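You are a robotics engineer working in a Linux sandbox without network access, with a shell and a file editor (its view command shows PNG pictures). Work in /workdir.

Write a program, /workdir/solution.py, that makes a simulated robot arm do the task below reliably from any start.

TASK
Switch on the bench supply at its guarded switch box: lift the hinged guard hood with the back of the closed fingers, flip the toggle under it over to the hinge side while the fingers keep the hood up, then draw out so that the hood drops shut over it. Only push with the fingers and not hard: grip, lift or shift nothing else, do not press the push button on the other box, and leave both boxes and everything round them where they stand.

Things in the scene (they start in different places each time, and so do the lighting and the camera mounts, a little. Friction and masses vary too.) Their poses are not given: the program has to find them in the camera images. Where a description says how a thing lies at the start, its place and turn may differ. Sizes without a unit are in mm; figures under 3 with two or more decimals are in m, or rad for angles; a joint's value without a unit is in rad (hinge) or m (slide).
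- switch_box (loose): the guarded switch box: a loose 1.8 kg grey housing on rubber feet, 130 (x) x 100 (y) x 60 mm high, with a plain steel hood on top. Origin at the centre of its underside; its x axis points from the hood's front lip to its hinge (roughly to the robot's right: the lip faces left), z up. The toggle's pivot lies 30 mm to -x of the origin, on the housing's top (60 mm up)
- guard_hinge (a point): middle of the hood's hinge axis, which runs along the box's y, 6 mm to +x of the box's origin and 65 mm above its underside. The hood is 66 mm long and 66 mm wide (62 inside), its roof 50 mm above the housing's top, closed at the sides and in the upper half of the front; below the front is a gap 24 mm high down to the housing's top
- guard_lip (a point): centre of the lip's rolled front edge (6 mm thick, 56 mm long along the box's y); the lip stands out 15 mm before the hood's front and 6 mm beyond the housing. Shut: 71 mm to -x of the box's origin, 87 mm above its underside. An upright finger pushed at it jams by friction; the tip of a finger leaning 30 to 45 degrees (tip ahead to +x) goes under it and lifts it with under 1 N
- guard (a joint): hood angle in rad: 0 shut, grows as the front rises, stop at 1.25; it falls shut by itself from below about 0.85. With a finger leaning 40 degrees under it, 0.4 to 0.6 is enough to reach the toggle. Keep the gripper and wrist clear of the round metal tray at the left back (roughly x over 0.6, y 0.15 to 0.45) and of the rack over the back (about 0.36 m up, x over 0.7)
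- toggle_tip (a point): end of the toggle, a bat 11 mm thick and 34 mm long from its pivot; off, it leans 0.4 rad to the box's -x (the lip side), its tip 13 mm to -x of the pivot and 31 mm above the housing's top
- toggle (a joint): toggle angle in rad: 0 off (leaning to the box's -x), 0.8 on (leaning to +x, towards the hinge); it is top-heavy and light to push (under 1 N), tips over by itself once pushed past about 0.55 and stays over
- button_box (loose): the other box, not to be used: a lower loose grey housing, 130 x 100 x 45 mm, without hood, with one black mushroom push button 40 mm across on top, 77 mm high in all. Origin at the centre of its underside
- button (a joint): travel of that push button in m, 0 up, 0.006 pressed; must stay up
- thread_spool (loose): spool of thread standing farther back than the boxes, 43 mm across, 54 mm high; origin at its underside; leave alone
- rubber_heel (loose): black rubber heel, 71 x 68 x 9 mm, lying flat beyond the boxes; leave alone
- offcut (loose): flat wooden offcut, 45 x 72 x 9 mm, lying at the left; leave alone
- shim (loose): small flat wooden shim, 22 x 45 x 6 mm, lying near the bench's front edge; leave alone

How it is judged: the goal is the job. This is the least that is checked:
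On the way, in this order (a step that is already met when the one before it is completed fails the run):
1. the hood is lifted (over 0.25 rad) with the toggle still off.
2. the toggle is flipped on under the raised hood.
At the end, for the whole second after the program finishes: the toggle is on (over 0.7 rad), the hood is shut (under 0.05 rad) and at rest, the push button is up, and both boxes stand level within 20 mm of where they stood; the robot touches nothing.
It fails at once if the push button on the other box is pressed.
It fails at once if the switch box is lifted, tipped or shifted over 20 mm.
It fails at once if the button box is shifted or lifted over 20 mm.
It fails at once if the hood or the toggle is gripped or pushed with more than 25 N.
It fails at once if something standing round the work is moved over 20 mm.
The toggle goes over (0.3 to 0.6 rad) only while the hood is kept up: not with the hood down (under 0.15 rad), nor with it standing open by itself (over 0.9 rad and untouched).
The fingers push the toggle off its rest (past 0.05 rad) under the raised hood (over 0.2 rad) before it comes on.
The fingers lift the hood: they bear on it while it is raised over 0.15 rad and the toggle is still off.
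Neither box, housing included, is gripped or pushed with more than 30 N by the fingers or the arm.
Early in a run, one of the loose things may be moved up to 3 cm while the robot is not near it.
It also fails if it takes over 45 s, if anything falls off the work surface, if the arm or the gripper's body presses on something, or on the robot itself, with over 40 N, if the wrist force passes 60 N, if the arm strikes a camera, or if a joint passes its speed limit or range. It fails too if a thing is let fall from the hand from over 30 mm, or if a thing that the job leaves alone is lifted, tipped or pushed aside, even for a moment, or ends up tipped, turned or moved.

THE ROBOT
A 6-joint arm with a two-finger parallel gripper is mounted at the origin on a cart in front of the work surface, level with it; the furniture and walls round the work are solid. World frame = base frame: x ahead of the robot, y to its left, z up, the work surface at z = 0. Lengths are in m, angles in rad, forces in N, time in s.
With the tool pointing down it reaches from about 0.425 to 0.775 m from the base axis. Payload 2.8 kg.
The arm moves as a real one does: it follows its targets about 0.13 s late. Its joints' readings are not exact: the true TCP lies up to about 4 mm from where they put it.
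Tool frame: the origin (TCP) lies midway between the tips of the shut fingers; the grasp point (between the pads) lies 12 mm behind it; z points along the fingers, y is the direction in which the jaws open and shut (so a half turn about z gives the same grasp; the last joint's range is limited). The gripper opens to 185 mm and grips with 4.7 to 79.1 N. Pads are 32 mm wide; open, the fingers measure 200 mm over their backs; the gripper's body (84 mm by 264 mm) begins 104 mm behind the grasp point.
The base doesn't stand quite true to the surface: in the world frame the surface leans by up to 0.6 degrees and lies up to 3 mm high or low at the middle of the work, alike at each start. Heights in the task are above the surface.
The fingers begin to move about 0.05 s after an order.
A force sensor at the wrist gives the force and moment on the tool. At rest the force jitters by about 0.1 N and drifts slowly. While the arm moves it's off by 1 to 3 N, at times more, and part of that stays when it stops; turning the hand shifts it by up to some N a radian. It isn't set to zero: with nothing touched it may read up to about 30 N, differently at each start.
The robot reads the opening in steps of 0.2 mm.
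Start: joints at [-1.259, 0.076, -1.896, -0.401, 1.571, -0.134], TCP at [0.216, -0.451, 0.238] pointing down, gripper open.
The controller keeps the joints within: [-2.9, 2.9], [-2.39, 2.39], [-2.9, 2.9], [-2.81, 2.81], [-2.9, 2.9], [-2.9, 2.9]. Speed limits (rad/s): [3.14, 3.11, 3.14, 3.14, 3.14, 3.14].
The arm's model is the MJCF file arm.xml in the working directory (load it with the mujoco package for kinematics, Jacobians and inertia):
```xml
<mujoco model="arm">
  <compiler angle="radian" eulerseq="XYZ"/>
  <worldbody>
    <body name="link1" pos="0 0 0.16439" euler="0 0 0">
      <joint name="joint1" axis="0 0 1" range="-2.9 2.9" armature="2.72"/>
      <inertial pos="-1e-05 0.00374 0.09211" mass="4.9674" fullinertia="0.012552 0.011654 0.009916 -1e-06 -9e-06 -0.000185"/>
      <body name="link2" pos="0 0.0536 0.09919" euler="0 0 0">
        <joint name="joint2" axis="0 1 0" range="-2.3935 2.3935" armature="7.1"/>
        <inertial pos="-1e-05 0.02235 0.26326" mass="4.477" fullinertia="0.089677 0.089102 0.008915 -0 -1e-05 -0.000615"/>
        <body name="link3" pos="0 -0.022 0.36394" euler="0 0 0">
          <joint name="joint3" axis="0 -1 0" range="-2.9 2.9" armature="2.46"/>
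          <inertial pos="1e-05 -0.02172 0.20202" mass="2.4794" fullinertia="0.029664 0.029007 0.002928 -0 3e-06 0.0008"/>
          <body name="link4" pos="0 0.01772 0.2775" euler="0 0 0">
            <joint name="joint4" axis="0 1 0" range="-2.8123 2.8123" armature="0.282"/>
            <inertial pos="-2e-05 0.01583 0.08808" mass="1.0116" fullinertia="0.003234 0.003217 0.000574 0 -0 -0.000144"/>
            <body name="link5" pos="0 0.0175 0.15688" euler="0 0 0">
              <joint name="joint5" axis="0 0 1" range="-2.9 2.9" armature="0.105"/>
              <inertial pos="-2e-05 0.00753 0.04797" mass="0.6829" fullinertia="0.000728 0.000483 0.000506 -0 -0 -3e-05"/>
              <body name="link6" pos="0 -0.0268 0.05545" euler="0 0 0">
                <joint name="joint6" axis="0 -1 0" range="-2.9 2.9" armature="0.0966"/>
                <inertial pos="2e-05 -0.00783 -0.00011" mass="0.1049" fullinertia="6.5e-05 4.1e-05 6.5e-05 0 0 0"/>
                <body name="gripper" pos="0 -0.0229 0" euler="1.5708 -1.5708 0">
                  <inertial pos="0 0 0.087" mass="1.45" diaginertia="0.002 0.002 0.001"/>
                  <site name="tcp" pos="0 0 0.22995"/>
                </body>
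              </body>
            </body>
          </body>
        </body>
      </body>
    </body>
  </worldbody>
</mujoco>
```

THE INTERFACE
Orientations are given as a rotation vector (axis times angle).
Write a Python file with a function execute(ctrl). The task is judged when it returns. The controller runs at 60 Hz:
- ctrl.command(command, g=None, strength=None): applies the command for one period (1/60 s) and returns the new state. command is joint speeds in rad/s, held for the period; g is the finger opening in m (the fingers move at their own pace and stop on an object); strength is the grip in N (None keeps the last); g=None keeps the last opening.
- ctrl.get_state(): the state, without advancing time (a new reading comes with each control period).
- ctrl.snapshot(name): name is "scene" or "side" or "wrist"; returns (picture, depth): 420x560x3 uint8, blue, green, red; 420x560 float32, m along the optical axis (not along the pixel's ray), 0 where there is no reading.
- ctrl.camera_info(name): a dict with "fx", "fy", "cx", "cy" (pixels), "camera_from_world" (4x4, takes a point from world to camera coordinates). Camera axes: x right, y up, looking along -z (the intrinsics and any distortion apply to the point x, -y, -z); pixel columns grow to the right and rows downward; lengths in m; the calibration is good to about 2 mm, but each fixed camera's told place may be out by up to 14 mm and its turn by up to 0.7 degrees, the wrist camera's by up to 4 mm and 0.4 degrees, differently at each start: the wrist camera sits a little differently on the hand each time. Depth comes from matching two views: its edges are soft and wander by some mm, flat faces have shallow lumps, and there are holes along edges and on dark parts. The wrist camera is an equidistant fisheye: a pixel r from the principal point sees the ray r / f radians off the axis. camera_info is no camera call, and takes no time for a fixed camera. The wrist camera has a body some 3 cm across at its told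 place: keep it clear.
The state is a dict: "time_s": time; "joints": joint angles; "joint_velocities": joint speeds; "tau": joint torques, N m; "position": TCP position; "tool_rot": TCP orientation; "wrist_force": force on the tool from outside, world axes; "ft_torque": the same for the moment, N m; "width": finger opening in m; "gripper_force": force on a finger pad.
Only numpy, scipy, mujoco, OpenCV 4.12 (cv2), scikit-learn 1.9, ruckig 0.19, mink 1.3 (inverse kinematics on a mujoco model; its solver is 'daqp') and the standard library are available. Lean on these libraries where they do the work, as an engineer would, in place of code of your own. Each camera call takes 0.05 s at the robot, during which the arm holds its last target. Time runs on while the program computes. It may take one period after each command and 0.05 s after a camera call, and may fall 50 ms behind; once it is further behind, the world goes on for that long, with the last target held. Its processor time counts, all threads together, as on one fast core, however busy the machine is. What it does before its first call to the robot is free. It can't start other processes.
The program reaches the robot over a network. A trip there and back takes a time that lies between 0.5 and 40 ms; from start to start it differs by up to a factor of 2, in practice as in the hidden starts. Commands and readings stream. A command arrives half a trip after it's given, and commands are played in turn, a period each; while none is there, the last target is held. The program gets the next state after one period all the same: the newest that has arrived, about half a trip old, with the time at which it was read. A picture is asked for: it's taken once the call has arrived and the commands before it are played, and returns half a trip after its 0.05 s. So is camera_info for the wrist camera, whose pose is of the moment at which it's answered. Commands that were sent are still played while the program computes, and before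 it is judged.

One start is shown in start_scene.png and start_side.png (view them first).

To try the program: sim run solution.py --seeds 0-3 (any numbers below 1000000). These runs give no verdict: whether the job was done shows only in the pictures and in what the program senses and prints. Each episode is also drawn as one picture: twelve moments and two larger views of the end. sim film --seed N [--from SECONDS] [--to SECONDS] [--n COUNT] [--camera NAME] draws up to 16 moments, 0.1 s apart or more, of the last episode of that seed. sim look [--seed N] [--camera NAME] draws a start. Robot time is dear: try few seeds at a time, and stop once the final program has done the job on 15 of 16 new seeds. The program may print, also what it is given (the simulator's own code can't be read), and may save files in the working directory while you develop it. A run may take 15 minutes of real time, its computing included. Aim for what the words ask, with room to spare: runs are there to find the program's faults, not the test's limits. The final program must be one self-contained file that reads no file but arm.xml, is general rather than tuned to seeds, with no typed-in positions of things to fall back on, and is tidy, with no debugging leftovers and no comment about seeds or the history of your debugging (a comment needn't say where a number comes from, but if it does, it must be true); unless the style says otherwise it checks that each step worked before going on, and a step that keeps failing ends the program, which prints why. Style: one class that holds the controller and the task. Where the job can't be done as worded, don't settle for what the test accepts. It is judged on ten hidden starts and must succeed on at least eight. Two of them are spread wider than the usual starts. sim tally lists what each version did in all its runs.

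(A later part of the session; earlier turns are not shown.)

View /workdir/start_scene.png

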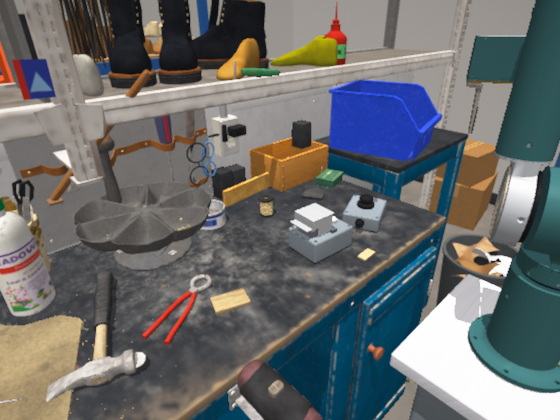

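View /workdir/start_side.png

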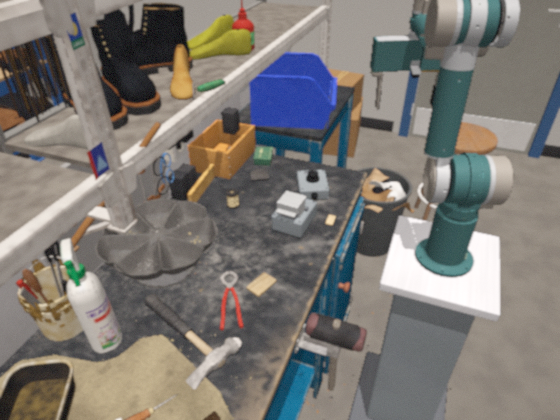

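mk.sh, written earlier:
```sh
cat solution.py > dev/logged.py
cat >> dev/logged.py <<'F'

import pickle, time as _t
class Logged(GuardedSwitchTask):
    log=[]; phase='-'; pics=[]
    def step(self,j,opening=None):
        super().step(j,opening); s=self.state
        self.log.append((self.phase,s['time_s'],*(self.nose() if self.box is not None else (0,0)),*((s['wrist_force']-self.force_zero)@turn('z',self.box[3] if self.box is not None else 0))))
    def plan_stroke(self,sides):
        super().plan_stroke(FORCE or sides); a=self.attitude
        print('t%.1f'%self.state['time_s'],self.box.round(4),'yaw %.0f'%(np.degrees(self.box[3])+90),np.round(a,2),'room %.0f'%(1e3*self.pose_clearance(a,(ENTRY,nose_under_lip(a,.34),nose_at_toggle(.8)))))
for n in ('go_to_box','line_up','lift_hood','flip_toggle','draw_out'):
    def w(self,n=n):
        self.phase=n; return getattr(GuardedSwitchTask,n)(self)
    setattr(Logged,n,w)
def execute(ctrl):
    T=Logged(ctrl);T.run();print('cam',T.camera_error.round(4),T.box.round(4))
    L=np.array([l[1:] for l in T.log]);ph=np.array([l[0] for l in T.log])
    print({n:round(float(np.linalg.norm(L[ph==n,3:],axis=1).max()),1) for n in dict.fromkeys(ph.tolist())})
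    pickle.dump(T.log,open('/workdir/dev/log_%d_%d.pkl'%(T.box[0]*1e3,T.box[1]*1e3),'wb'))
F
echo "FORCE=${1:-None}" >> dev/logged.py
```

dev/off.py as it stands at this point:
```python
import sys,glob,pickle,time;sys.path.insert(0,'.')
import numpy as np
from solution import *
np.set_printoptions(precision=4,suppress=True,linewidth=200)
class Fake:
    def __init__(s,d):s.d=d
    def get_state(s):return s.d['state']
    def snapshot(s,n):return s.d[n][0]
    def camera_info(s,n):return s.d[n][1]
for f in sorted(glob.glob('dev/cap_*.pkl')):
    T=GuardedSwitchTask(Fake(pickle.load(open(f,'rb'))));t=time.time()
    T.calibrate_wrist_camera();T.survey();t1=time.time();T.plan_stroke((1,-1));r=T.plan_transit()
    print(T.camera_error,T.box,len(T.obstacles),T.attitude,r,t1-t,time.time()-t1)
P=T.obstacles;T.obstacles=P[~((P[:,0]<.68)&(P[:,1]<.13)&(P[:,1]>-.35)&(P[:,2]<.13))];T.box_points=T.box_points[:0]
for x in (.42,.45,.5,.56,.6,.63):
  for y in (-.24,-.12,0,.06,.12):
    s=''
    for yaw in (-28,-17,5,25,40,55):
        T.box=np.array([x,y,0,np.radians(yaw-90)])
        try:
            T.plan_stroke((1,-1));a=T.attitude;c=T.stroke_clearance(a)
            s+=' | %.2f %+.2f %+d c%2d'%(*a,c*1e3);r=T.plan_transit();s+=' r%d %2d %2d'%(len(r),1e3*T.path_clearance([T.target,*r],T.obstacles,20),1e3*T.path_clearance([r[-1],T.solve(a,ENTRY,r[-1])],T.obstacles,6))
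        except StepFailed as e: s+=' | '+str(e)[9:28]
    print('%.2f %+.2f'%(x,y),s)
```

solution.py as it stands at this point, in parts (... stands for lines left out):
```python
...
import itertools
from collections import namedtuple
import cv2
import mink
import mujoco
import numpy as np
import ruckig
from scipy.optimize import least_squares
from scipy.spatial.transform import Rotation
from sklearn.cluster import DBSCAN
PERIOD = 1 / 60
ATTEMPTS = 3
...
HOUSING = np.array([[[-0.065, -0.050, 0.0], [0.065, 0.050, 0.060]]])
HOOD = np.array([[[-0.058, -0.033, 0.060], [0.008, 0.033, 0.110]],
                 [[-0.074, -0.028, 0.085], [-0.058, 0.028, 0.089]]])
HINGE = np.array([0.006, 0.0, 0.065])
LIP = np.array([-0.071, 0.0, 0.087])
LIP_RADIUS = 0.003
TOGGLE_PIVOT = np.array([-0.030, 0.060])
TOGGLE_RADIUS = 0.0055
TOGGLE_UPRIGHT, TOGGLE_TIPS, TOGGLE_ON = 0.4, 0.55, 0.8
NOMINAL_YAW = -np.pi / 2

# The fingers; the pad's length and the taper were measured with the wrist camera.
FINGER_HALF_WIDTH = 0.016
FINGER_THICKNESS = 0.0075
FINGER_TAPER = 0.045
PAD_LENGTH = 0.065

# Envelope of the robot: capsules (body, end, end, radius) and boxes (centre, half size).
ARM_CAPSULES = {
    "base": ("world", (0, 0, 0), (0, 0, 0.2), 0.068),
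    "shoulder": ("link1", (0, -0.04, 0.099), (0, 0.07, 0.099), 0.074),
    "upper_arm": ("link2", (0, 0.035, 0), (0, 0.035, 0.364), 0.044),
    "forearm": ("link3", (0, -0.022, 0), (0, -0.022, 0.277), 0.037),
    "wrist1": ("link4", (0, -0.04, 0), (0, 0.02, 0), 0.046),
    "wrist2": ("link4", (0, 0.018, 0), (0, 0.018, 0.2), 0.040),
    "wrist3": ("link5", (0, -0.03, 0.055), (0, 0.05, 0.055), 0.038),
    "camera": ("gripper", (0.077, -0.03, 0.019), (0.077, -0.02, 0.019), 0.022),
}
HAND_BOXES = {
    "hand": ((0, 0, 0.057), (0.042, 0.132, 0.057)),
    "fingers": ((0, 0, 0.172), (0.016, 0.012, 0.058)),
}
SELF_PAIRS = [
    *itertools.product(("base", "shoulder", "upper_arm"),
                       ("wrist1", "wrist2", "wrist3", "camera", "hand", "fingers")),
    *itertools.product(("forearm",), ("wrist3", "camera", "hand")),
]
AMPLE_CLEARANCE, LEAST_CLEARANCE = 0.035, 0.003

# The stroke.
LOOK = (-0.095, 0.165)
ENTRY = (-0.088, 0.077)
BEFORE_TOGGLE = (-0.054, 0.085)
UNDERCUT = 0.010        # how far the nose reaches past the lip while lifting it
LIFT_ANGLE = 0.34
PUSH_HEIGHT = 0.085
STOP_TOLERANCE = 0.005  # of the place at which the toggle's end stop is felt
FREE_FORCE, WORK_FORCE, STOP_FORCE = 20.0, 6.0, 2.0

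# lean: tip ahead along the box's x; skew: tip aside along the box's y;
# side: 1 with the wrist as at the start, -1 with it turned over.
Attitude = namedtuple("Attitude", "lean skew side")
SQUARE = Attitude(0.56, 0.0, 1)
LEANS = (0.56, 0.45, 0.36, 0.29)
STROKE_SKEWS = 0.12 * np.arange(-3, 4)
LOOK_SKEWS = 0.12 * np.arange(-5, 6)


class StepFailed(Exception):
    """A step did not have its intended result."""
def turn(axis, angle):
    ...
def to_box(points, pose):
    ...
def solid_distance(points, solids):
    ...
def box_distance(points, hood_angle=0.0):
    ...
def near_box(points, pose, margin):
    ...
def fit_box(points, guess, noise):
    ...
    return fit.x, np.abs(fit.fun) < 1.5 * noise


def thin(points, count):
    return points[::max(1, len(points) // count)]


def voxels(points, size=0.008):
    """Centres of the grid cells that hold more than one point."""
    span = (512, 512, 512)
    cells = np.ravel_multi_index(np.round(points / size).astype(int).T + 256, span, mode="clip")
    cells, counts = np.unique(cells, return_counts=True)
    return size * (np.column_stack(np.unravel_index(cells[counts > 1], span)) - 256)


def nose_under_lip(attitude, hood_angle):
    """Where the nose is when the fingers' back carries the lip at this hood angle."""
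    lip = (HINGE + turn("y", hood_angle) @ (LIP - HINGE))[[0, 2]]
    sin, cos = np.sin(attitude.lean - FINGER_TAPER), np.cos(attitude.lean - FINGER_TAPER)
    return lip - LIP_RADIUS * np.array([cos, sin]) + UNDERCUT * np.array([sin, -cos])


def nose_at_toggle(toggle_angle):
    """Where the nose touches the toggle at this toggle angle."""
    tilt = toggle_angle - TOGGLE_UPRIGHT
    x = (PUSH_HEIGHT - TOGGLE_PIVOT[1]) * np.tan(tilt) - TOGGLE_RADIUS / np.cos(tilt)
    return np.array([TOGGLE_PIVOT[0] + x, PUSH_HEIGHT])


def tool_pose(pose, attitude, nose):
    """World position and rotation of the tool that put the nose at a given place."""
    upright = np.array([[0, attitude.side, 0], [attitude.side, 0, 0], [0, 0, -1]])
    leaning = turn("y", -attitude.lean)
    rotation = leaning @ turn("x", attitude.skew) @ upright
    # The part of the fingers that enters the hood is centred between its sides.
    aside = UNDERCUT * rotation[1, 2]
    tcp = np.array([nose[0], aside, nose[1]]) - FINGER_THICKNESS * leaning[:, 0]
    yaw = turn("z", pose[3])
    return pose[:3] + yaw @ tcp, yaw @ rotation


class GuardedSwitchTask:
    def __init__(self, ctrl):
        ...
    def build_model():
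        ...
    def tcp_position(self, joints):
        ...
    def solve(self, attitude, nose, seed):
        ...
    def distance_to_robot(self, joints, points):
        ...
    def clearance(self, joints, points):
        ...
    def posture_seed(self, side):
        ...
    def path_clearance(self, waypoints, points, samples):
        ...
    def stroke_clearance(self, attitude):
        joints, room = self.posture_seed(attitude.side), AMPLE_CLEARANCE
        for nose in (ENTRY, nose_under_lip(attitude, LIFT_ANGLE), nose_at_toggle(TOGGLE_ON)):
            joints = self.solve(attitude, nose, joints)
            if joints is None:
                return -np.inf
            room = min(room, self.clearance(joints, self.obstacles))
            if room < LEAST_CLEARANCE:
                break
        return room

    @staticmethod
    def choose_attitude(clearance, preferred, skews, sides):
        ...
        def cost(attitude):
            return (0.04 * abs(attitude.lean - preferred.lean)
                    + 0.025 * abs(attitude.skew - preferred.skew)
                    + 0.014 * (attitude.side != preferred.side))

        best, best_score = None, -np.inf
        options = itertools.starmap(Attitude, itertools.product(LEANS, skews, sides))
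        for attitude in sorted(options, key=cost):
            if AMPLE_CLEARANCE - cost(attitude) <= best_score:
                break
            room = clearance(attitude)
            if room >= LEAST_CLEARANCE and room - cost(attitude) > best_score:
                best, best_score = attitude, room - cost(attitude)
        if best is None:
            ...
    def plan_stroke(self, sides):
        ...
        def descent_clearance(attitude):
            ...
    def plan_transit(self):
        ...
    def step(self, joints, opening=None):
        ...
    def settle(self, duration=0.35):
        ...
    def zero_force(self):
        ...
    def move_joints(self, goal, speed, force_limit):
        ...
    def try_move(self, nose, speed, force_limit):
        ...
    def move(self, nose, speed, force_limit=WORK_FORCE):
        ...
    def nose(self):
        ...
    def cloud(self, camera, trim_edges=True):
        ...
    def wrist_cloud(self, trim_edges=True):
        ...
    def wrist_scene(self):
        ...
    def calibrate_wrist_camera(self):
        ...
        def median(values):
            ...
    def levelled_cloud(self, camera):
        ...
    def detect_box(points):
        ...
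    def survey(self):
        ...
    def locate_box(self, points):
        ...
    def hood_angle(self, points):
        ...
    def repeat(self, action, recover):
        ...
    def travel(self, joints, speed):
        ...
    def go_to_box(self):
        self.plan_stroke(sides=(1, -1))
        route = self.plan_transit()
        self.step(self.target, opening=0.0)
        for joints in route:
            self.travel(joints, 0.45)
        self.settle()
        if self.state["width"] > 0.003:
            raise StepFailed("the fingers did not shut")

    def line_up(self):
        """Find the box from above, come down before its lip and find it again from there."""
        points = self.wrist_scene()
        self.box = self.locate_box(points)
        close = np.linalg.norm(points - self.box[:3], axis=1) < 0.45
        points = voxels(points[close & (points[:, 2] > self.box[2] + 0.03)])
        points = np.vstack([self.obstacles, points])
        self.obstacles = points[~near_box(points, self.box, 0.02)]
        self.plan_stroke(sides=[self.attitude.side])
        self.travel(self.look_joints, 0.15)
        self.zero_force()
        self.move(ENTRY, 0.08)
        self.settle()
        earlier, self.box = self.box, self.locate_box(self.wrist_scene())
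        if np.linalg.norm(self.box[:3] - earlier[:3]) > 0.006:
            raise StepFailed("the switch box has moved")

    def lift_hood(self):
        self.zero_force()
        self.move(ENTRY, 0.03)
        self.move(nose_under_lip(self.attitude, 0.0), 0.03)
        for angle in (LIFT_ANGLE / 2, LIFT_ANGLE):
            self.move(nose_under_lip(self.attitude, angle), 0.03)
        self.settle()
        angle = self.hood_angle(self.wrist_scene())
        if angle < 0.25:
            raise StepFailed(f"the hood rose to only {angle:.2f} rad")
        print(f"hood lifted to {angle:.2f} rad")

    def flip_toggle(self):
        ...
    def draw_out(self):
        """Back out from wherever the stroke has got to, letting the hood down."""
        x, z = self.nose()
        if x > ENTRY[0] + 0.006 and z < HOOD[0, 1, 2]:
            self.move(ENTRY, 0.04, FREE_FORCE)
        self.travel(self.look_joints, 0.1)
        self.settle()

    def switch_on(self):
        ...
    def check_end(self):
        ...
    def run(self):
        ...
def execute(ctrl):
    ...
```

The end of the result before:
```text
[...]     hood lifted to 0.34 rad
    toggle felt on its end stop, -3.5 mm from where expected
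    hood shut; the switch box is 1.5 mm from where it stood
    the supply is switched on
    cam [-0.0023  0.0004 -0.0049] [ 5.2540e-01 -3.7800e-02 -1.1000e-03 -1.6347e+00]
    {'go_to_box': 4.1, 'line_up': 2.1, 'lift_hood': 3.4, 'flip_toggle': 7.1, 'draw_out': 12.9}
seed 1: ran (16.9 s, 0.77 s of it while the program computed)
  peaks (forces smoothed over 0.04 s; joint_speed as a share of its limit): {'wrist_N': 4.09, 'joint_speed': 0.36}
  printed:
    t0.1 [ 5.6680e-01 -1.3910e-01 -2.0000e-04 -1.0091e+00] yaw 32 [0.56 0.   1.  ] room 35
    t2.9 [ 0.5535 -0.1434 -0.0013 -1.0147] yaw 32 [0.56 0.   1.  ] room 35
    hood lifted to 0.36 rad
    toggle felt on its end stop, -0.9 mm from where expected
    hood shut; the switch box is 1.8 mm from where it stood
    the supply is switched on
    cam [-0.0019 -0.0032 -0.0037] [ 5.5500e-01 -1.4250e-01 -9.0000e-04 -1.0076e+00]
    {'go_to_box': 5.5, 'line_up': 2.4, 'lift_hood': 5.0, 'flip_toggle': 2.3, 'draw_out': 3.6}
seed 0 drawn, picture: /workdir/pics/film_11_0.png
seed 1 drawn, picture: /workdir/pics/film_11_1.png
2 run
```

```bash
cd /workdir; cat > dev/pl.py <<'E'
import sys,pickle,numpy as np
L=pickle.load(open(sys.argv[1],'rb'));t0,t1=map(float,sys.argv[2:4]);st=int(sys.argv[4])
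for l in L[::st]:
    if t0<=l[1]<=t1: print('%-11s %5.2f  %6.1f %6.1f   %5.1f %5.1f %5.1f'%(l[0],l[1],l[2]*1e3,l[3]*1e3,*l[4:]))
E
ls dev/log*; python3 dev/pl.py dev/log_525* 5.5 12 5; echo; python3 dev/pl.py dev/log_525* 27 33 5;echo; python3 dev/pl.py dev/log_55* 5.5 15 6; sim film --seed 0 --from 6 --to 11 --n 12 --camera wrist
```

View /workdir/pics/film_11_1.png

```text
dev/log_525_-37.pkl
dev/log_554_-142.pkl
dev/logged.py
line_up      5.50   -92.5   96.3     0.6  -0.4   0.4
line_up      5.58   -91.7   89.9    -0.0  -0.2   0.8
line_up      5.67   -90.9   83.7    -0.3   0.8   0.6
line_up      5.75   -89.8   79.1     0.4   0.3  -0.1
line_up      5.83   -88.9   77.3     0.1   0.2  -0.4
line_up      5.92   -88.6   77.6    -0.0   0.6   0.7
line_up      6.00   -88.4   77.8    -0.2   0.5   0.5
line_up      6.08   -88.2   77.8    -0.3   0.2   0.1
lift_hood    6.28   -88.1   77.7    -0.1   0.2   0.2
lift_hood    6.36   -88.1   77.7    -0.1   0.1  -0.1
lift_hood    6.44   -88.1   77.7    -0.1  -0.1  -0.1
lift_hood    6.53   -88.2   77.9     0.2  -0.1  -0.1
lift_hood    6.61   -88.2   78.2    -0.1  -0.1  -0.0
lift_hood    6.69   -88.2   78.3    -0.1   0.3   0.3
lift_hood    6.78   -88.1   78.1    -0.0  -0.1  -0.1
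lift_hood    6.86   -87.5   78.0    -0.3   0.0   0.3
lift_hood    6.94   -85.7   77.9    -0.3  -0.0   0.3
lift_hood    7.03   -83.3   77.7     0.2   0.1   0.1
lift_hood    7.11   -80.7   77.5    -0.4  -0.3   0.3
lift_hood    7.19   -78.1   77.4    -0.3   0.0   0.6
lift_hood    7.28   -75.6   77.4     0.1   0.0  -0.3
lift_hood    7.36   -73.3   77.3     0.3   0.2   0.3
lift_hood    7.44   -72.0   77.2    -0.7  -0.2  -0.0
lift_hood    7.53   -71.7   77.1    -1.1   0.2   0.1
lift_hood    7.61   -71.4   77.4    -1.6  -0.3  -1.1
lift_hood    7.69   -70.8   79.1    -2.1  -0.4  -0.1
lift_hood    7.78   -69.8   82.0    -1.9  -0.4   0.1
lift_hood    7.86   -68.8   85.0    -1.7  -0.0   0.8
lift_hood    7.94   -67.9   87.7    -1.7  -0.7   0.7
lift_hood    8.03   -67.1   89.7    -1.1  -0.6   0.2
lift_hood    8.11   -66.8   90.3    -1.4  -0.2   0.4
lift_hood    8.19   -66.4   90.6    -2.2  -0.2   0.3
lift_hood    8.28   -65.5   92.2    -2.0  -0.1   0.3
lift_hood    8.36   -64.3   94.6    -0.9  -0.4   0.9
lift_hood    8.44   -62.9   96.8    -1.6  -0.8   0.7
lift_hood    8.53   -61.6   99.0    -2.3  -0.5   0.5
lift_hood    8.61   -60.4  101.0    -0.9  -0.5   0.5
lift_hood    8.69   -59.9  101.9    -1.4  -0.6   0.9
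lift_hood    8.78   -59.8  101.9    -1.6   0.1   0.7
lift_hood    8.86   -59.8  101.8    -1.7  -0.3   0.6
lift_hood    8.94   -59.8  101.8    -1.7  -0.2   0.8
flip_toggle  9.07   -59.8  101.8    -1.7  -0.3   0.9
flip_toggle  9.16   -59.8  101.8    -1.8  -0.1   0.9
flip_toggle  9.24   -59.6  101.4    -2.7  -0.5   1.7
flip_toggle  9.32   -59.3   99.8    -5.1  -0.5   3.4
draw_out     9.41   -59.6   97.2    -7.2  -0.5   4.9
draw_out     9.49   -59.4   95.3    -6.6  -0.3   3.5
draw_out     9.57   -59.5   93.8    -5.3   0.9   3.0
draw_out     9.66   -60.8   91.5    -2.6   2.2   2.0
draw_out     9.74   -62.7   89.0    -1.6   1.4   0.6
draw_out     9.82   -65.4   87.2    -0.1   0.6  -0.3
draw_out     9.91   -68.9   85.8    -0.4  -0.3  -0.6
draw_out     9.99   -72.5   84.7    -0.7  -0.6  -0.4
draw_out    10.07   -75.9   83.5    -0.5  -0.1   0.0
draw_out    10.16   -79.2   82.1    -0.6  -0.3  -0.4
draw_out    10.24   -82.4   80.6    -0.4  -0.9   0.5
draw_out    10.32   -85.4   79.1    -0.0   0.3   0.1
draw_out    10.41   -87.4   77.9    -0.5  -0.5   0.1
draw_out    10.49   -88.1   77.6     0.1  -0.0  -0.3
draw_out    10.57   -88.3   77.9     0.3  -0.2   0.0
draw_out    10.66   -88.4   78.8     0.7   0.4  -0.7
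draw_out    10.74   -88.9   83.6     0.9   0.4  -0.4
draw_out    10.82   -89.8   91.7     1.3  -0.1  -0.4
draw_out    10.91   -90.7  100.2     0.7   1.1  -0.1
draw_out    10.99   -91.5  108.6     0.2  -0.1  -0.3
draw_out    11.07   -92.3  116.9    -0.0   0.1  -0.9
draw_out    11.16   -92.9  125.2    -0.6  -0.8  -0.5
draw_out    11.24   -93.5  133.7    -0.6  -0.1  -0.1
draw_out    11.32   -94.1  142.2     0.6  -1.0   0.1
draw_out    11.41   -94.5  150.7     1.1   0.7  -1.0
draw_out    11.49   -95.0  158.6    -0.4  -0.2  -1.0
draw_out    11.57   -95.2  163.7    -0.0   0.0   0.8
draw_out    11.66   -95.3  165.6     0.3   0.1   0.8
draw_out    11.74   -95.1  165.4     0.5   0.3   0.0
draw_out    11.82   -95.1  165.0     0.1   0.0   0.1
draw_out    11.91   -95.0  164.9     0.1   0.2   0.2

flip_toggle 27.07   -56.9  101.9    -0.8  -0.1   0.2
flip_toggle 27.15   -56.9  101.8    -0.6   0.0   0.4
flip_toggle 27.23   -56.9  100.8    -1.0  -0.2   0.4
flip_toggle 27.32   -56.5   97.9    -1.4   0.5  -0.0
flip_toggle 27.40   -55.9   94.6    -1.0  -0.0   0.6
flip_toggle 27.48   -55.4   91.8    -1.3  -0.2   0.9
flip_toggle 27.57   -54.9   89.2    -1.4  -0.1   0.5
flip_toggle 27.65   -54.5   86.9    -1.1  -0.2   0.6
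flip_toggle 27.73   -54.2   85.5    -1.6   0.0   0.4
flip_toggle 27.82   -54.0   85.5    -2.1  -0.2   0.8
flip_toggle 27.90   -53.2   85.8    -1.4  -0.0   0.7
flip_toggle 27.98   -51.6   85.9    -1.0  -0.1   0.5
flip_toggle 28.07   -49.8   85.8    -1.0   0.0   0.7
flip_toggle 28.15   -48.0   85.7    -1.1   0.3  -0.2
flip_toggle 28.23   -46.5   85.6    -1.5  -0.5   0.3
flip_toggle 28.32   -44.8   85.6    -1.6  -0.4   0.6
flip_toggle 28.40   -43.1   85.6    -1.1  -0.2   0.9
flip_toggle 28.48   -41.4   85.6    -0.9  -0.4   0.4
flip_toggle 28.57   -39.7   85.6    -0.6   0.1   0.4
flip_toggle 28.65   -38.1   85.6    -0.7   0.3   0.5
flip_toggle 28.73   -36.4   85.6    -0.9  -0.2   0.2
flip_toggle 28.82   -34.7   85.6    -0.0  -0.1  -0.1
flip_toggle 28.90   -33.1   85.6    -0.0  -0.1   0.2
flip_toggle 28.98   -32.1   85.5    -0.3   0.2   0.1
flip_toggle 29.07   -31.8   85.5    -0.1  -0.1   0.2
flip_toggle 29.15   -31.8   85.6     0.1   0.1  -0.1
flip_toggle 29.23   -31.8   85.6    -0.0  -0.1  -0.2
flip_toggle 29.32   -31.8   85.6    -0.0   0.0   0.1
flip_toggle 29.40   -31.8   85.7     0.1  -0.1   0.0
flip_toggle 29.48   -31.8   85.9    -0.3  -0.0  -0.1
flip_toggle 29.57   -31.5   85.9    -0.3  -0.2   0.3
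flip_toggle 29.65   -31.0   85.7    -0.3   0.1  -0.2
flip_toggle 29.73   -30.6   85.6    -0.4   0.0   0.2
flip_toggle 29.82   -30.3   85.6    -0.8  -0.0   0.2
flip_toggle 29.90   -30.0   85.6    -0.6   0.1  -0.1
flip_toggle 29.98   -29.6   85.6    -0.6   0.3   0.2
flip_toggle 30.07   -29.3   85.6    -0.5   0.2   0.2
flip_toggle 30.15   -29.1   85.6    -1.0   0.0   0.3
flip_toggle 30.23   -28.9   85.6    -1.8   0.2   0.0
draw_out    30.32   -28.8   85.5    -2.7   0.4   0.2
draw_out    30.40   -28.8   85.5    -2.8   0.6   0.3
draw_out    30.48   -28.8   85.5    -1.5   1.2   1.6
draw_out    30.57   -30.2   83.1     1.2  -0.1   0.1
draw_out    30.65   -33.2   81.3     0.3  -0.4  -0.5
draw_out    30.73   -37.1   81.0    -0.3  -0.7   0.1
draw_out    30.82   -41.2   81.5     0.3   0.1   0.3
draw_out    30.90   -45.0   81.8     0.3   0.0   0.1
draw_out    30.98   -48.7   81.8     0.1   0.0   0.4
draw_out    31.07   -52.2   81.5     0.2  -0.2   0.2
draw_out    31.15   -55.5   81.2     0.0  -0.1  -0.0
draw_out    31.23   -58.9   80.9    -0.6   0.5  -0.2
draw_out    31.32   -62.2   80.5     0.1   0.5  -0.3
draw_out    31.40   -65.5   80.1     0.4  -0.2   0.1
draw_out    31.48   -68.8   79.7     0.2  -0.5   0.6
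draw_out    31.57   -72.1   79.4     0.3   0.0   0.6
draw_out    31.65   -75.4   79.1    -0.1   0.2   0.4
draw_out    31.73   -78.7   78.7    -0.5   0.1   0.8
draw_out    31.82   -82.1   78.3    -0.1   0.7   0.4
draw_out    31.90   -85.3   78.0    -0.1  -0.1  -0.3
draw_out    31.98   -87.5   78.0    -0.4   0.0   0.2
draw_out    32.07   -88.2   77.9    -0.2   0.1   0.2
draw_out    32.15   -88.2   78.0     0.1  -0.0   0.1
draw_out    32.23   -88.4   80.0     0.2  -0.1  -0.9
draw_out    32.32   -89.0   85.3     1.1   0.5  -1.7
draw_out    32.40   -90.1   93.1    -0.3   0.1   0.2
draw_out    32.48   -91.1  101.6    -0.9   0.4   1.6
draw_out    32.57   -92.0  110.0     0.1  -0.0   0.5
draw_out    32.65   -92.8  118.3     0.6   0.5   0.1
draw_out    32.73   -93.5  126.6    -0.1   0.5   0.2
draw_out    32.82   -94.1  135.1     0.6   0.4   0.8
draw_out    32.90   -94.6  143.5     0.4   0.9  -0.0
draw_out    32.98   -95.1  152.0    -0.0   0.1   0.1

lift_hood    5.58   -87.6   77.5     0.2   0.6   0.6
lift_hood    5.68   -87.7   77.4    -0.1  -0.2  -0.2
lift_hood    5.78   -87.8   77.4    -0.0   0.0  -0.3
lift_hood    5.88   -87.9   77.4    -0.1  -0.2  -0.3
lift_hood    5.98   -87.8   77.3    -0.3  -0.6  -0.2
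lift_hood    6.08   -86.7   76.7     0.1  -0.1  -0.3
lift_hood    6.18   -83.8   76.9    -0.2  -0.1  -0.1
lift_hood    6.28   -80.2   77.7     0.0  -0.1  -0.4
lift_hood    6.38   -76.7   78.3    -0.4  -0.4  -0.5
lift_hood    6.48   -73.7   78.1     0.1  -0.1  -0.8
lift_hood    6.58   -70.8   77.8    -0.1  -0.3  -0.0
lift_hood    6.68   -69.3   77.4    -4.0  -0.5   0.6
lift_hood    6.78   -68.9   77.1    -2.6   0.3   0.2
lift_hood    6.88   -68.4   76.6    -3.6   1.5  -0.5
lift_hood    6.98   -67.5   79.6    -4.1  -1.0   0.2
lift_hood    7.08   -65.9   83.7    -3.9  -1.2   1.0
lift_hood    7.18   -64.3   87.4    -2.1  -1.1  -0.3
lift_hood    7.28   -63.2   90.0     0.5  -0.5  -0.4
lift_hood    7.38   -63.1   90.5    -0.3  -0.1  -0.4
lift_hood    7.48   -62.9   90.9    -1.6   0.1  -0.1
lift_hood    7.58   -61.6   93.2    -1.3  -0.6  -0.1
lift_hood    7.68   -59.9   96.1    -0.3  -1.0   0.2
lift_hood    7.78   -58.3   98.9    -0.1  -0.8   0.1
lift_hood    7.88   -56.9  101.3    -0.1  -0.1  -0.5
lift_hood    7.98   -56.4  102.3     0.1  -0.2  -0.2
lift_hood    8.08   -56.5  102.1    -0.4   0.1  -0.1
lift_hood    8.18   -56.6  102.0    -0.3   0.3  -0.2
flip_toggle  8.33   -56.6  102.0    -0.4   0.2  -0.2
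flip_toggle  8.43   -56.6  102.0    -0.5   0.3  -0.2
flip_toggle  8.53   -56.5  101.3    -0.9  -0.3   0.1
flip_toggle  8.63   -55.7   98.9    -1.0  -0.1   0.2
flip_toggle  8.73   -55.3   95.1    -0.3   0.1  -0.5
flip_toggle  8.83   -54.8   91.7    -0.4  -0.1   0.0
flip_toggle  8.93   -54.3   88.7    -1.1  -0.5  -0.6
flip_toggle  9.03   -54.0   86.1    -0.4  -0.2  -0.6
flip_toggle  9.13   -53.8   85.3    -1.1  -0.3  -0.1
flip_toggle  9.23   -52.7   85.7    -1.0  -0.0   0.3
flip_toggle  9.33   -50.7   86.2    -0.9  -0.3   0.1
flip_toggle  9.43   -48.5   86.6    -0.8  -0.1  -0.0
flip_toggle  9.53   -46.4   86.9    -1.3  -0.5  -0.1
flip_toggle  9.63   -44.5   86.6    -1.1  -0.2  -0.0
flip_toggle  9.73   -42.7   86.2    -0.9   0.1   0.2
flip_toggle  9.83   -40.7   86.0    -0.7  -0.0   0.3
flip_toggle  9.93   -38.7   85.9    -0.9   0.1  -0.1
flip_toggle 10.03   -36.8   85.8    -0.5  -0.0  -0.1
flip_toggle 10.13   -34.8   85.8    -0.4   0.0   0.2
flip_toggle 10.23   -32.8   85.8    -0.2  -0.1   0.4
flip_toggle 10.33   -31.6   85.8     0.0  -0.0  -0.3
flip_toggle 10.43   -31.4   85.7    -0.3  -0.0   0.0
flip_toggle 10.53   -31.4   85.7    -0.2  -0.0  -0.3
flip_toggle 10.63   -31.4   85.7    -0.1   0.0  -0.1
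flip_toggle 10.73   -31.4   85.6    -0.0  -0.1  -0.0
flip_toggle 10.83   -31.2   85.7    -0.4  -0.1  -0.1
flip_toggle 10.93   -30.7   85.9    -0.1  -0.0   0.2
flip_toggle 11.03   -30.3   85.7    -0.1  -0.0   0.1
flip_toggle 11.13   -29.9   85.6    -0.2   0.1  -0.0
flip_toggle 11.23   -29.5   85.6    -0.1  -0.1   0.0
flip_toggle 11.33   -29.1   85.7    -0.3   0.0  -0.1
flip_toggle 11.43   -28.7   85.7    -0.1  -0.3  -0.2
flip_toggle 11.53   -28.3   85.7     0.3  -0.1  -0.0
flip_toggle 11.63   -27.9   85.7    -0.1  -0.2   0.0
flip_toggle 11.73   -27.5   85.7     0.1  -0.1  -0.2
flip_toggle 11.83   -27.1   85.7    -0.0  -0.1   0.1
flip_toggle 11.93   -26.7   85.7    -0.2  -0.1  -0.0
flip_toggle 12.03   -26.4   85.6    -1.1  -0.1   0.1
draw_out    12.13   -26.2   85.5    -2.8  -0.7   0.2
draw_out    12.23   -26.1   85.4    -3.4  -0.8   0.6
draw_out    12.33   -26.2   85.4    -1.6  -1.8   0.5
draw_out    12.43   -28.5   85.0     1.1  -0.2   0.1
draw_out    12.53   -33.2   84.3     0.4  -0.4   0.2
draw_out    12.63   -38.1   83.6     0.2  -0.2   0.4
draw_out    12.73   -42.8   82.8     0.6  -0.5   0.4
draw_out    12.83   -47.1   82.2     0.4   0.1  -0.2
draw_out    12.93   -51.3   81.7     0.4   0.6   0.2
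draw_out    13.03   -55.3   81.2     0.1  -0.3   0.3
draw_out    13.13   -59.3   80.7    -0.1   0.5   0.3
draw_out    13.23   -63.3   80.2     0.7   0.7  -0.2
draw_out    13.33   -67.2   79.8     0.3   0.5  -0.4
draw_out    13.43   -71.1   79.4     0.3  -0.4  -0.2
draw_out    13.53   -75.0   79.0     0.1  -0.2  -0.3
draw_out    13.63   -78.8   78.6     0.7  -0.1  -0.4
draw_out    13.73   -82.7   78.2     0.3   0.0  -0.2
draw_out    13.83   -86.2   77.7     0.5   0.3  -0.6
draw_out    13.93   -87.6   77.5    -0.0  -0.1  -0.1
draw_out    14.03   -87.8   77.6     0.3  -0.2  -1.3
draw_out    14.13   -88.1   79.0     0.4  -0.1  -1.1
draw_out    14.23   -88.2   85.6     0.4  -0.6   0.8
draw_out    14.33   -88.6   95.0     0.2  -0.5   0.2
draw_out    14.43   -89.3  104.7    -0.2   0.2  -0.3
draw_out    14.53   -90.0  114.6    -0.4  -0.1  -0.7
draw_out    14.63   -90.7  124.6     0.1   0.4  -0.2
draw_out    14.73   -91.8  134.6    -0.1  -0.5  -0.1
draw_out    14.83   -93.1  144.5     0.4   0.0  -0.1
draw_out    14.93   -94.3  154.0     0.4  -0.4   0.1
picture: /workdir/pics/part_0_0.png
```

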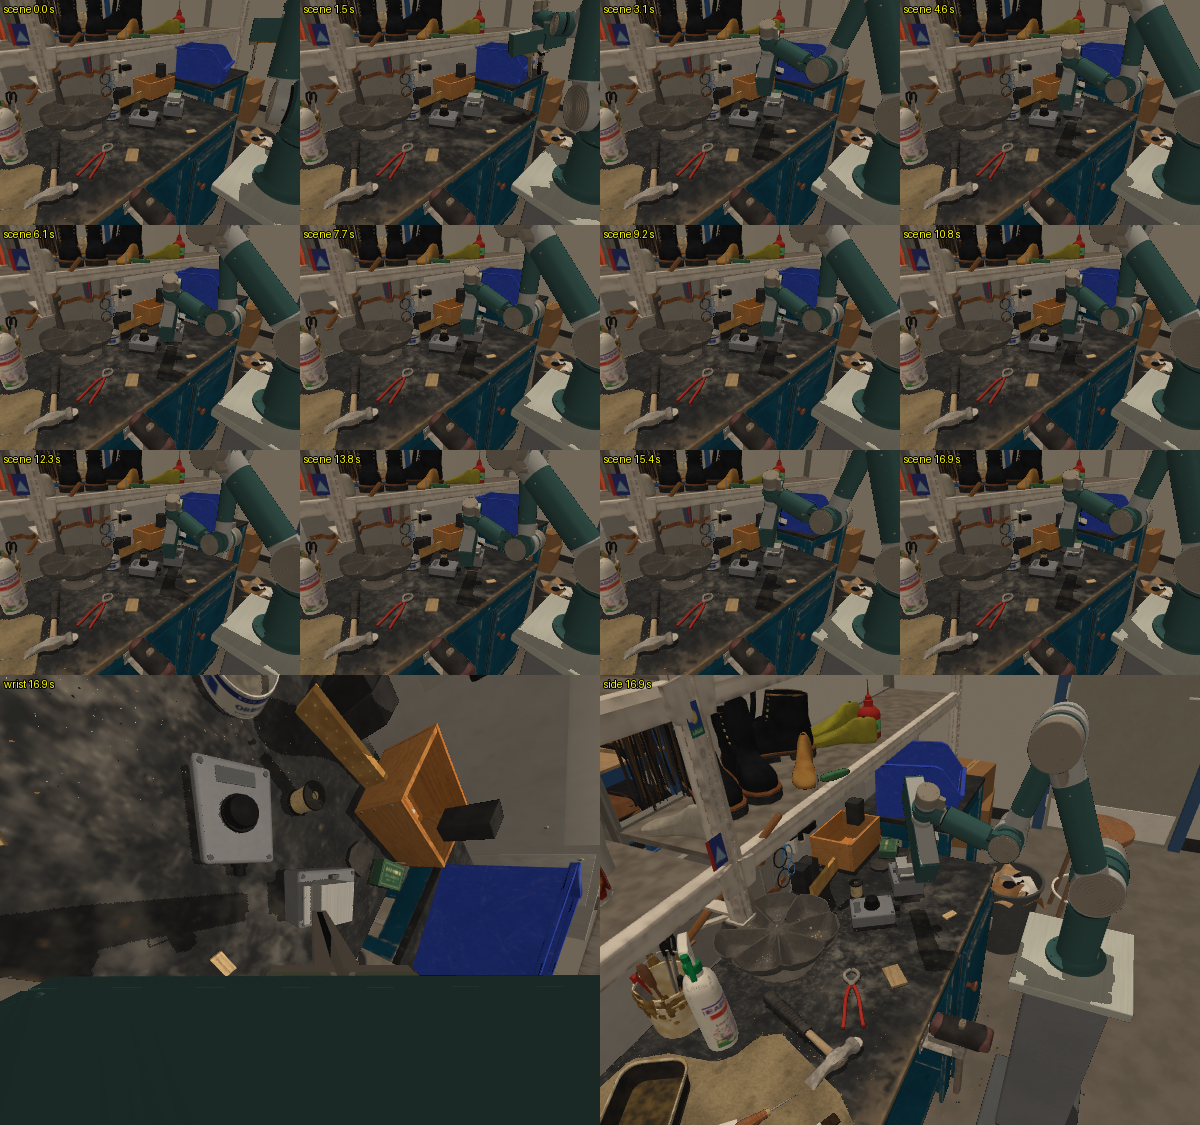

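```bash
cd /workdir; cat > dev/ed3.py <<'E'
exec(open('dev/ed.py').read().split('rep("LOOK')[0])
between("# The stroke.","PUSH_HEIGHT",'''# The stroke. While the hood is low, a lip that slides up the fingers locks by friction,
# so the fingers first carry it along its arc, reaching a little less far past it as it rises.
LOOK = (-0.095, 0.165)
ENTRY = (-0.086, 0.077)
LIFT_ARC = ((-0.03, 0.009), (0.19, 0.008), (0.38, 0.0075))  # hood angle, reach past the lip
BEFORE_TOGGLE = (-0.052, 0.085)
''')
rep("SQUARE = Attitude(0.56, 0.0, 1)\nLEANS = (0.56, 0.45, 0.36, 0.29)","SQUARE = Attitude(0.58, 0.0, 1)\nLEANS = (0.58, 0.52, 0.46, 0.40)")
rep("FINGER_THICKNESS = 0.0075\n","FINGER_THICKNESS = 0.0085  # from the TCP to the back, with an allowance\n")
rep("def nose_under_lip(attitude, hood_angle):","def nose_under_lip(attitude, hood_angle, reach):")
rep("+ UNDERCUT * np.array([sin, -cos])","+ reach * np.array([sin, -cos])")
rep("aside = UNDERCUT * rotation[1, 2]","aside = 0.01 * rotation[1, 2]")
rep("(ENTRY, nose_under_lip(attitude, LIFT_ANGLE), nose_at_toggle(TOGGLE_ON))","(ENTRY, nose_under_lip(attitude, *LIFT_ARC[-1]), BEFORE_TOGGLE,\n                     nose_at_toggle(TOGGLE_ON))")
rep("0.04 * abs(attitude.lean","0.09 * abs(attitude.lean")
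between("        self.move(ENTRY, 0.03)","        self.settle()\n        angle",'''        self.move(ENTRY, 0.03)
        for hood_angle, reach in LIFT_ARC:
            self.move(nose_under_lip(self.attitude, hood_angle, reach), 0.025)
''')
rep("self.move(ENTRY, 0.04, FREE_FORCE)","self.move((ENTRY[0], z), 0.04, FREE_FORCE)")
between("def voxels","def nose_under_lip",'''def voxels(points, size=0.008):
    """The mean point of each grid cell that holds more than one."""
    cells = np.round(points / size).astype(int) @ [1, 1 << 10, 1 << 20]
    _, cell_of, counts = np.unique(cells, return_inverse=True, return_counts=True)
    sums = np.column_stack([np.bincount(cell_of, axis) for axis in points.T])
    return (sums / counts[:, None])[counts > 1]


''')
open('solution.py','w').write(s)
E
python3 dev/ed3.py; python3 - <<'E'
from solution import *
for l in (.58,.4):
    print([ (nose_under_lip(Attitude(l,0,1),*p)*1e3).round(1) for p in ((0,.011),*LIFT_ARC)])
E
sed -i 's/(.42,.45,.5,.56,.6,.63)/(.43,.5,.56,.6,.63)/' dev/off.py; OMP_NUM_THREADS=1 python3 dev/off.py
```

```text
[array([-68.,  76.]), array([-69.6,  75.4]), array([-64. ,  92.7]), array([-56.1, 106. ])]
[array([-70. ,  75.6]), array([-71.3,  75.2]), array([-65.5,  92.6]), array([-57.6, 105.9])]
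[-0.     -0.0006 -0.0052] [ 0.4481 -0.1765  0.0003 -1.0939] 13021 Attitude(lean=0.58, skew=np.float64(-0.24), side=1) [array([ 0.0233,  0.1203, -2.511 , -1.0846,  0.9488, -0.3894])] 0.4210522174835205 0.08297061920166016
[-0.0024  0.0003 -0.0049] [ 0.5189 -0.0352 -0.0003 -1.6729] 14039 Attitude(lean=0.58, skew=np.float64(0.36), side=1) [array([ 0.3301,  0.5412, -2.3278, -1.5811,  0.883 ,  0.1845])] 0.4065556526184082 0.13835525512695312
[-0.0019 -0.0032 -0.0039] [ 0.5667 -0.1386 -0.0005 -1.0113] 13742 Attitude(lean=0.58, skew=np.float64(0.0), side=1) [array([ 0.0254,  0.4383, -2.4216, -1.611 ,  1.0796, -0.6155])] 0.3069906234741211 0.06295228004455566
[-0.0034  0.0001 -0.002 ] [ 0.5897  0.0729 -0.0008 -1.1949] 14095 Attitude(lean=0.58, skew=np.float64(0.12), side=1) [array([ 0.4469,  0.4697, -1.9985, -0.9944,  0.987 ,  0.006 ])] 0.2824099063873291 0.09860777854919434
[-0.0035  0.0008 -0.0023] [ 0.5848  0.0135 -0.001  -1.8676] 13721 Attitude(lean=0.4, skew=np.float64(0.0), side=1) [array([ 0.3143,  0.585 , -1.9225, -1.1537,  0.991 ,  0.447 ])] 0.2612638473510742 0.6983792781829834
[-0.     -0.0043 -0.0056] [ 0.4513  0.0103 -0.0003 -1.8884] 14423 Attitude(lean=0.58, skew=np.float64(0.36), side=1) [array([ 0.4282,  0.3207, -2.0865, -0.7229,  0.9074,  0.6764])] 0.4001753330230713 0.11133575439453125
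[ 0.0007 -0.001  -0.0057] [ 0.4573  0.1123 -0.0004 -0.845 ] 13472 Attitude(lean=0.58, skew=np.float64(0.0), side=1) [array([ 0.6512,  0.1649, -2.444 , -1.0869,  0.9926, -0.0891])] 0.3203086853027344 0.06407833099365234
0.43 -0.24  | 0.58 +0.00 +1 c35 r1 35 35 | 0.58 +0.00 +1 c35 r1 35 35 | 0.58 +0.00 +1 c35 r1 35 35 | 0.58 -0.24 +1 c35 r1 35 35 | 0.58 +0.00 -1 c35 r1 35 35 | 0.58 +0.00 -1 c35 r1 35 35
0.43 -0.12  | 0.58 +0.00 +1 c35 r1 35 35 | 0.58 +0.00 +1 c35 r1 35 35 | 0.58 +0.00 +1 c35 r1 35 35 | 0.58 -0.24 +1 c35 r1 35 35 | 0.58 +0.00 -1 c35 r1 34 34 | 0.58 +0.00 -1 c35 r1 28 28
0.43 +0.00  | 0.58 +0.36 +1 c26 r1 35 26 | 0.58 +0.12 +1 c35 r1 35 35 | 0.58 +0.00 +1 c35 r1 35 35 | 0.58 +0.00 +1 c35 r1 35 35 | 0.58 -0.24 +1 c35 r1 35 35 | 0.58 +0.00 -1 c35 r1 28 28
0.43 +0.06  | 0.58 +0.36 +1 c22 r1 35 20 | 0.58 +0.00 +1 c32 r1 35 31 | 0.58 +0.00 +1 c35 r1 35 35 | 0.58 +0.00 +1 c35 r1 35 35 | 0.58 -0.12 +1 c35 r1 35 35 | 0.58 -0.36 +1 c35 r1 35 35
0.43 +0.12  | 0.58 +0.36 +1 c21 r1 35 19 | 0.58 +0.12 +1 c35 r1 35 35 | 0.58 +0.00 +1 c35 r1 35 35 | 0.58 +0.00 +1 c35 r1 35 35 | 0.58 +0.00 +1 c35 r1 35 35 | 0.58 -0.24 +1 c35 r1 35 35
0.50 -0.24  | 0.58 +0.00 +1 c35 r1 35 35 | 0.58 +0.00 +1 c35 r1 35 35 | 0.58 +0.00 +1 c35 r1 35 35 | 0.58 +0.00 +1 c35 r1 35 35 | 0.58 -0.24 +1 c35 r1 35 35 | 0.58 +0.00 -1 c35 r1 35 35
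0.50 -0.12  | 0.58 +0.00 +1 c35 r1 35 35 | 0.58 +0.00 +1 c35 r1 35 35 | 0.58 +0.00 +1 c35 r1 35 35 | 0.58 +0.00 +1 c35 r1 35 35 | 0.58 -0.12 +1 c33 r1 35 33 | 0.58 +0.00 -1 c35 r1 35 35
0.50 +0.00  | 0.40 +0.00 +1 c16 r2 25 16 | 0.40 +0.00 +1 c16 r1 35 16 | 0.58 +0.00 +1 c35 r1 35 35 | 0.58 +0.00 +1 c35 r1 35 35 | 0.58 +0.00 +1 c35 r1 35 35 | 0.58 -0.24 +1 c35 r1 35 35
0.50 +0.06  | 0.40 +0.00 +1 c16 r2 25 16 | 0.40 +0.00 +1 c17 r1 30 17 | 0.58 +0.00 +1 c35 r1 35 35 | 0.58 +0.00 +1 c35 r1 35 35 | 0.58 +0.00 +1 c35 r1 35 35 | 0.58 -0.12 +1 c35 r1 35 35
0.50 +0.12  | 0.40 +0.00 +1 c17 r2 18 17 | 0.40 +0.00 +1 c15 r2 35 15 | 0.58 +0.00 +1 c35 r1 35 35 | 0.58 +0.00 +1 c35 r1 35 35 | 0.58 +0.00 +1 c35 r1 35 35 | 0.58 +0.00 +1 c35 r1 35 35
0.56 -0.24  | 0.58 +0.24 +1 c35 r1 35 35 | 0.58 +0.00 +1 c35 r1 35 35 | 0.58 +0.00 +1 c35 r1 35 35 | 0.58 +0.00 +1 c35 r1 35 35 | 0.58 +0.00 +1 c35 r1 35 35 | 0.58 -0.24 +1 c35 r1 35 35
0.56 -0.12  | 0.52 +0.24 +1 c35 r1 35 35 | 0.52 +0.00 +1 c35 r1 35 35 | 0.58 +0.00 +1 c35 r1 35 35 | 0.58 +0.00 +1 c35 r1 35 35 | 0.58 +0.00 +1 c35 r1 35 35 | 0.58 -0.12 +1 c35 r1 35 35
0.56 +0.00  | 0.40 +0.00 +1 c14 r1 30 14 | 0.40 +0.00 +1 c16 r2 35 16 | 0.58 +0.36 +1 c35 r1 35 35 | 0.58 +0.00 +1 c35 r1 35 35 | 0.58 +0.00 +1 c35 r1 35 35 | 0.58 +0.00 +1 c35 r1 35 35
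0.56 +0.06  | 0.40 +0.12 +1 c13 r2 29 12 | 0.40 +0.00 +1 c13 r2 19 13 | 0.58 +0.36 +1 c35 r1 35 35 | 0.58 +0.00 +1 c35 r1 35 35 | 0.58 +0.00 +1 c35 r1 35 35 | 0.58 +0.00 +1 c35 r1 35 35
0.56 +0.12  | no room for the han | no room for the han | 0.58 +0.36 +1 c32 r1 35 24 | 0.58 +0.00 +1 c35 r1 35 35 | 0.58 +0.00 +1 c35 r1 35 35 | 0.58 +0.00 +1 c35 r1 35 35
0.60 -0.24  | 0.58 +0.36 +1 c34 r1 18 16 | 0.58 +0.12 +1 c34 r1 35 33 | 0.58 +0.00 +1 c35 r1 35 35 | 0.58 +0.00 +1 c35 r1 35 35 | 0.58 +0.00 +1 c35 r1 35 35 | 0.58 +0.00 +1 c35 r1 35 35
0.60 -0.12  | 0.52 +0.24 +1 c20 r2 26 10 | 0.52 +0.12 +1 c26 r1 35 26 | 0.58 +0.00 +1 c35 r1 32 35 | 0.58 +0.00 +1 c35 r1 35 35 | 0.58 +0.00 +1 c35 r1 35 35 | 0.58 +0.00 +1 c35 r1 35 35
0.60 +0.00  | 0.40 +0.24 +1 c 8 r2 31  8 | 0.46 +0.00 +1 c 7 r2 35  7 | 0.40 +0.00 +1 c16 r2 34 16 | 0.58 +0.00 +1 c35 r1 35 35 | 0.58 +0.00 +1 c35 r1 35 35 | 0.58 +0.00 +1 c35 r1 35 35
0.60 +0.06  | 0.40 +0.24 +1 c 5 r2 35  5 | 0.40 +0.12 +1 c12 r2 35 12 | 0.40 +0.00 +1 c11 r2 34 11 | 0.58 +0.12 +1 c35 r1 35 35 | 0.58 +0.00 +1 c35 r1 35 35 | 0.58 +0.00 +1 c35 r1 35 35
0.60 +0.12  | no room for the han | no room for the han | no room for the han | 0.58 +0.24 +1 c35 r1 35 25 | 0.58 +0.00 +1 c35 r1 35 35 | 0.58 +0.00 +1 c35 r1 35 35
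0.63 -0.24  | no room for the han | 0.58 +0.36 +1 c35 r1 32 29 | 0.58 +0.00 +1 c35 r1 35 35 | 0.58 +0.00 +1 c35 r1 35 35 | 0.58 +0.00 +1 c35 r1 35 35 | 0.58 +0.00 +1 c35 r1 35 35
0.63 -0.12  | no room for the han | 0.52 +0.24 +1 c18 r2 35 18 | 0.58 +0.12 +1 c35 r1 35 35 | 0.58 +0.00 +1 c35 r1 35 35 | 0.58 +0.00 +1 c35 r1 35 35 | 0.58 +0.00 +1 c35 r1 35 35
0.63 +0.00  | no room for the han | 0.46 +0.12 +1 c 4 r2 35  5 | 0.40 +0.00 +1 c16 r2 28 16 | 0.58 +0.12 +1 c35 r1 35 35 | 0.58 +0.00 +1 c35 r1 35 35 | 0.58 +0.00 +1 c35 r1 35 35
0.63 +0.06  | no room for the han | no room for the han | 0.40 +0.00 +1 c12 r2 28 12 | 0.58 +0.36 +1 c35 r1 35 35 | 0.58 +0.00 +1 c35 r1 35 35 | 0.58 +0.00 +1 c35 r1 35 35
0.63 +0.12  | no room for the han | no room for the han | no room for the han | no room for the han | 0.58 +0.12 +1 c34 r1 35 27 | 0.58 +0.00 +1 c35 r1 35 35
```

```bash
cd /workdir; cat > dev/ed4.py <<'E'
exec(open('dev/ed.py').read().split('rep("LOOK')[0])
rep("ENTRY = (-0.086, 0.077)","ENTRY = (-0.086, 0.076)")
rep("# so the fingers first carry it along its arc, reaching a little less far past it as it rises.","# so the fingers start just below it and carry it along its arc, reaching less far past it\n# as it rises.")
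rep("0.09 * abs(attitude.lean","0.06 * abs(attitude.lean")
rep("0.025 * abs(attitude.skew","0.018 * abs(attitude.skew")
rep("0.014 * (attitude.side","0.010 * (attitude.side")
rep('''            if room >= LEAST_CLEARANCE and room - cost(attitude) > best_score:
                best, best_score = attitude, room - cost(attitude)
''','''            if room < LEAST_CLEARANCE:
                continue
            score = np.sqrt(room * AMPLE_CLEARANCE) - cost(attitude)
            if score > best_score:
                best, best_score = attitude, score
''')
open('solution.py','w').write(s)
E
python3 dev/ed4.py; sh dev/mk.sh; rm dev/log_*; sim run dev/logged.py --seeds 0,3,11
```

```text
seed 0: ran (17.26 s, 0.86 s of it while the program computed)
  peaks (forces smoothed over 0.04 s; joint_speed as a share of its limit): {'wrist_N': 3.02, 'joint_speed': 0.37}
  printed:
    t0.1 [ 5.1900e-01 -3.5100e-02 -2.0000e-04 -1.6839e+00] yaw -6 [0.58 0.36 1.  ] room 32
    t3.1 [ 5.2340e-01 -3.0600e-02 -1.1000e-03 -1.6596e+00] yaw -5 [0.58 0.36 1.  ] room 33
    hood lifted to 0.38 rad
    toggle felt on its end stop, -2.5 mm from where expected
    hood shut; the switch box is 1.0 mm from where it stood
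    the supply is switched on
    cam [-0.0023  0.0004 -0.0049] [ 5.2490e-01 -3.0400e-02 -1.1000e-03 -1.6536e+00]
    {'go_to_box': 4.1, 'line_up': 2.2, 'lift_hood': 1.2, 'flip_toggle': 2.2, 'draw_out': 4.0}
seed 3: ran (17.17 s, 0.85 s of it while the program computed)
  peaks (forces smoothed over 0.04 s; joint_speed as a share of its limit): {'wrist_N': 3.56, 'joint_speed': 0.38}
  printed:
    t0.1 [ 4.546e-01 -1.731e-01 -3.000e-04 -1.082e+00] yaw 28 [ 0.58 -0.24  1.  ] room 35
    t3.0 [ 0.4432 -0.1829 -0.0016 -1.0955] yaw 27 [ 0.58 -0.24  1.  ] room 35
    hood lifted to 0.38 rad
    toggle felt on its end stop, -2.2 mm from where expected
    hood shut; the switch box is 1.1 mm from where it stood
    the supply is switched on
    cam [-0.0001 -0.0006 -0.0051] [ 0.4442 -0.1827 -0.0011 -1.0962]
    {'go_to_box': 4.7, 'line_up': 2.1, 'lift_hood': 1.6, 'flip_toggle': 2.2, 'draw_out': 3.5}
seed 11: ran (2.75 s, 1.23 s of it while the program computed)
  peaks (forces smoothed over 0.04 s; joint_speed as a share of its limit): {'wrist_N': 0.02, 'joint_speed': 0.0}
  printed:
    t0.1 [ 5.8540e-01  1.4200e-02 -6.0000e-04 -1.8679e+00] yaw -17 [0.4 0.  1. ] room 15
    stopped: there is no free way to the switch box
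    cam [-0.0036  0.0008 -0.0023] [ 5.8540e-01  1.4200e-02 -6.0000e-04 -1.8679e+00]
    {}
seed 0 drawn, picture: /workdir/pics/film_14_0.png
seed 3 drawn, picture: /workdir/pics/film_14_3.png
3 run
```

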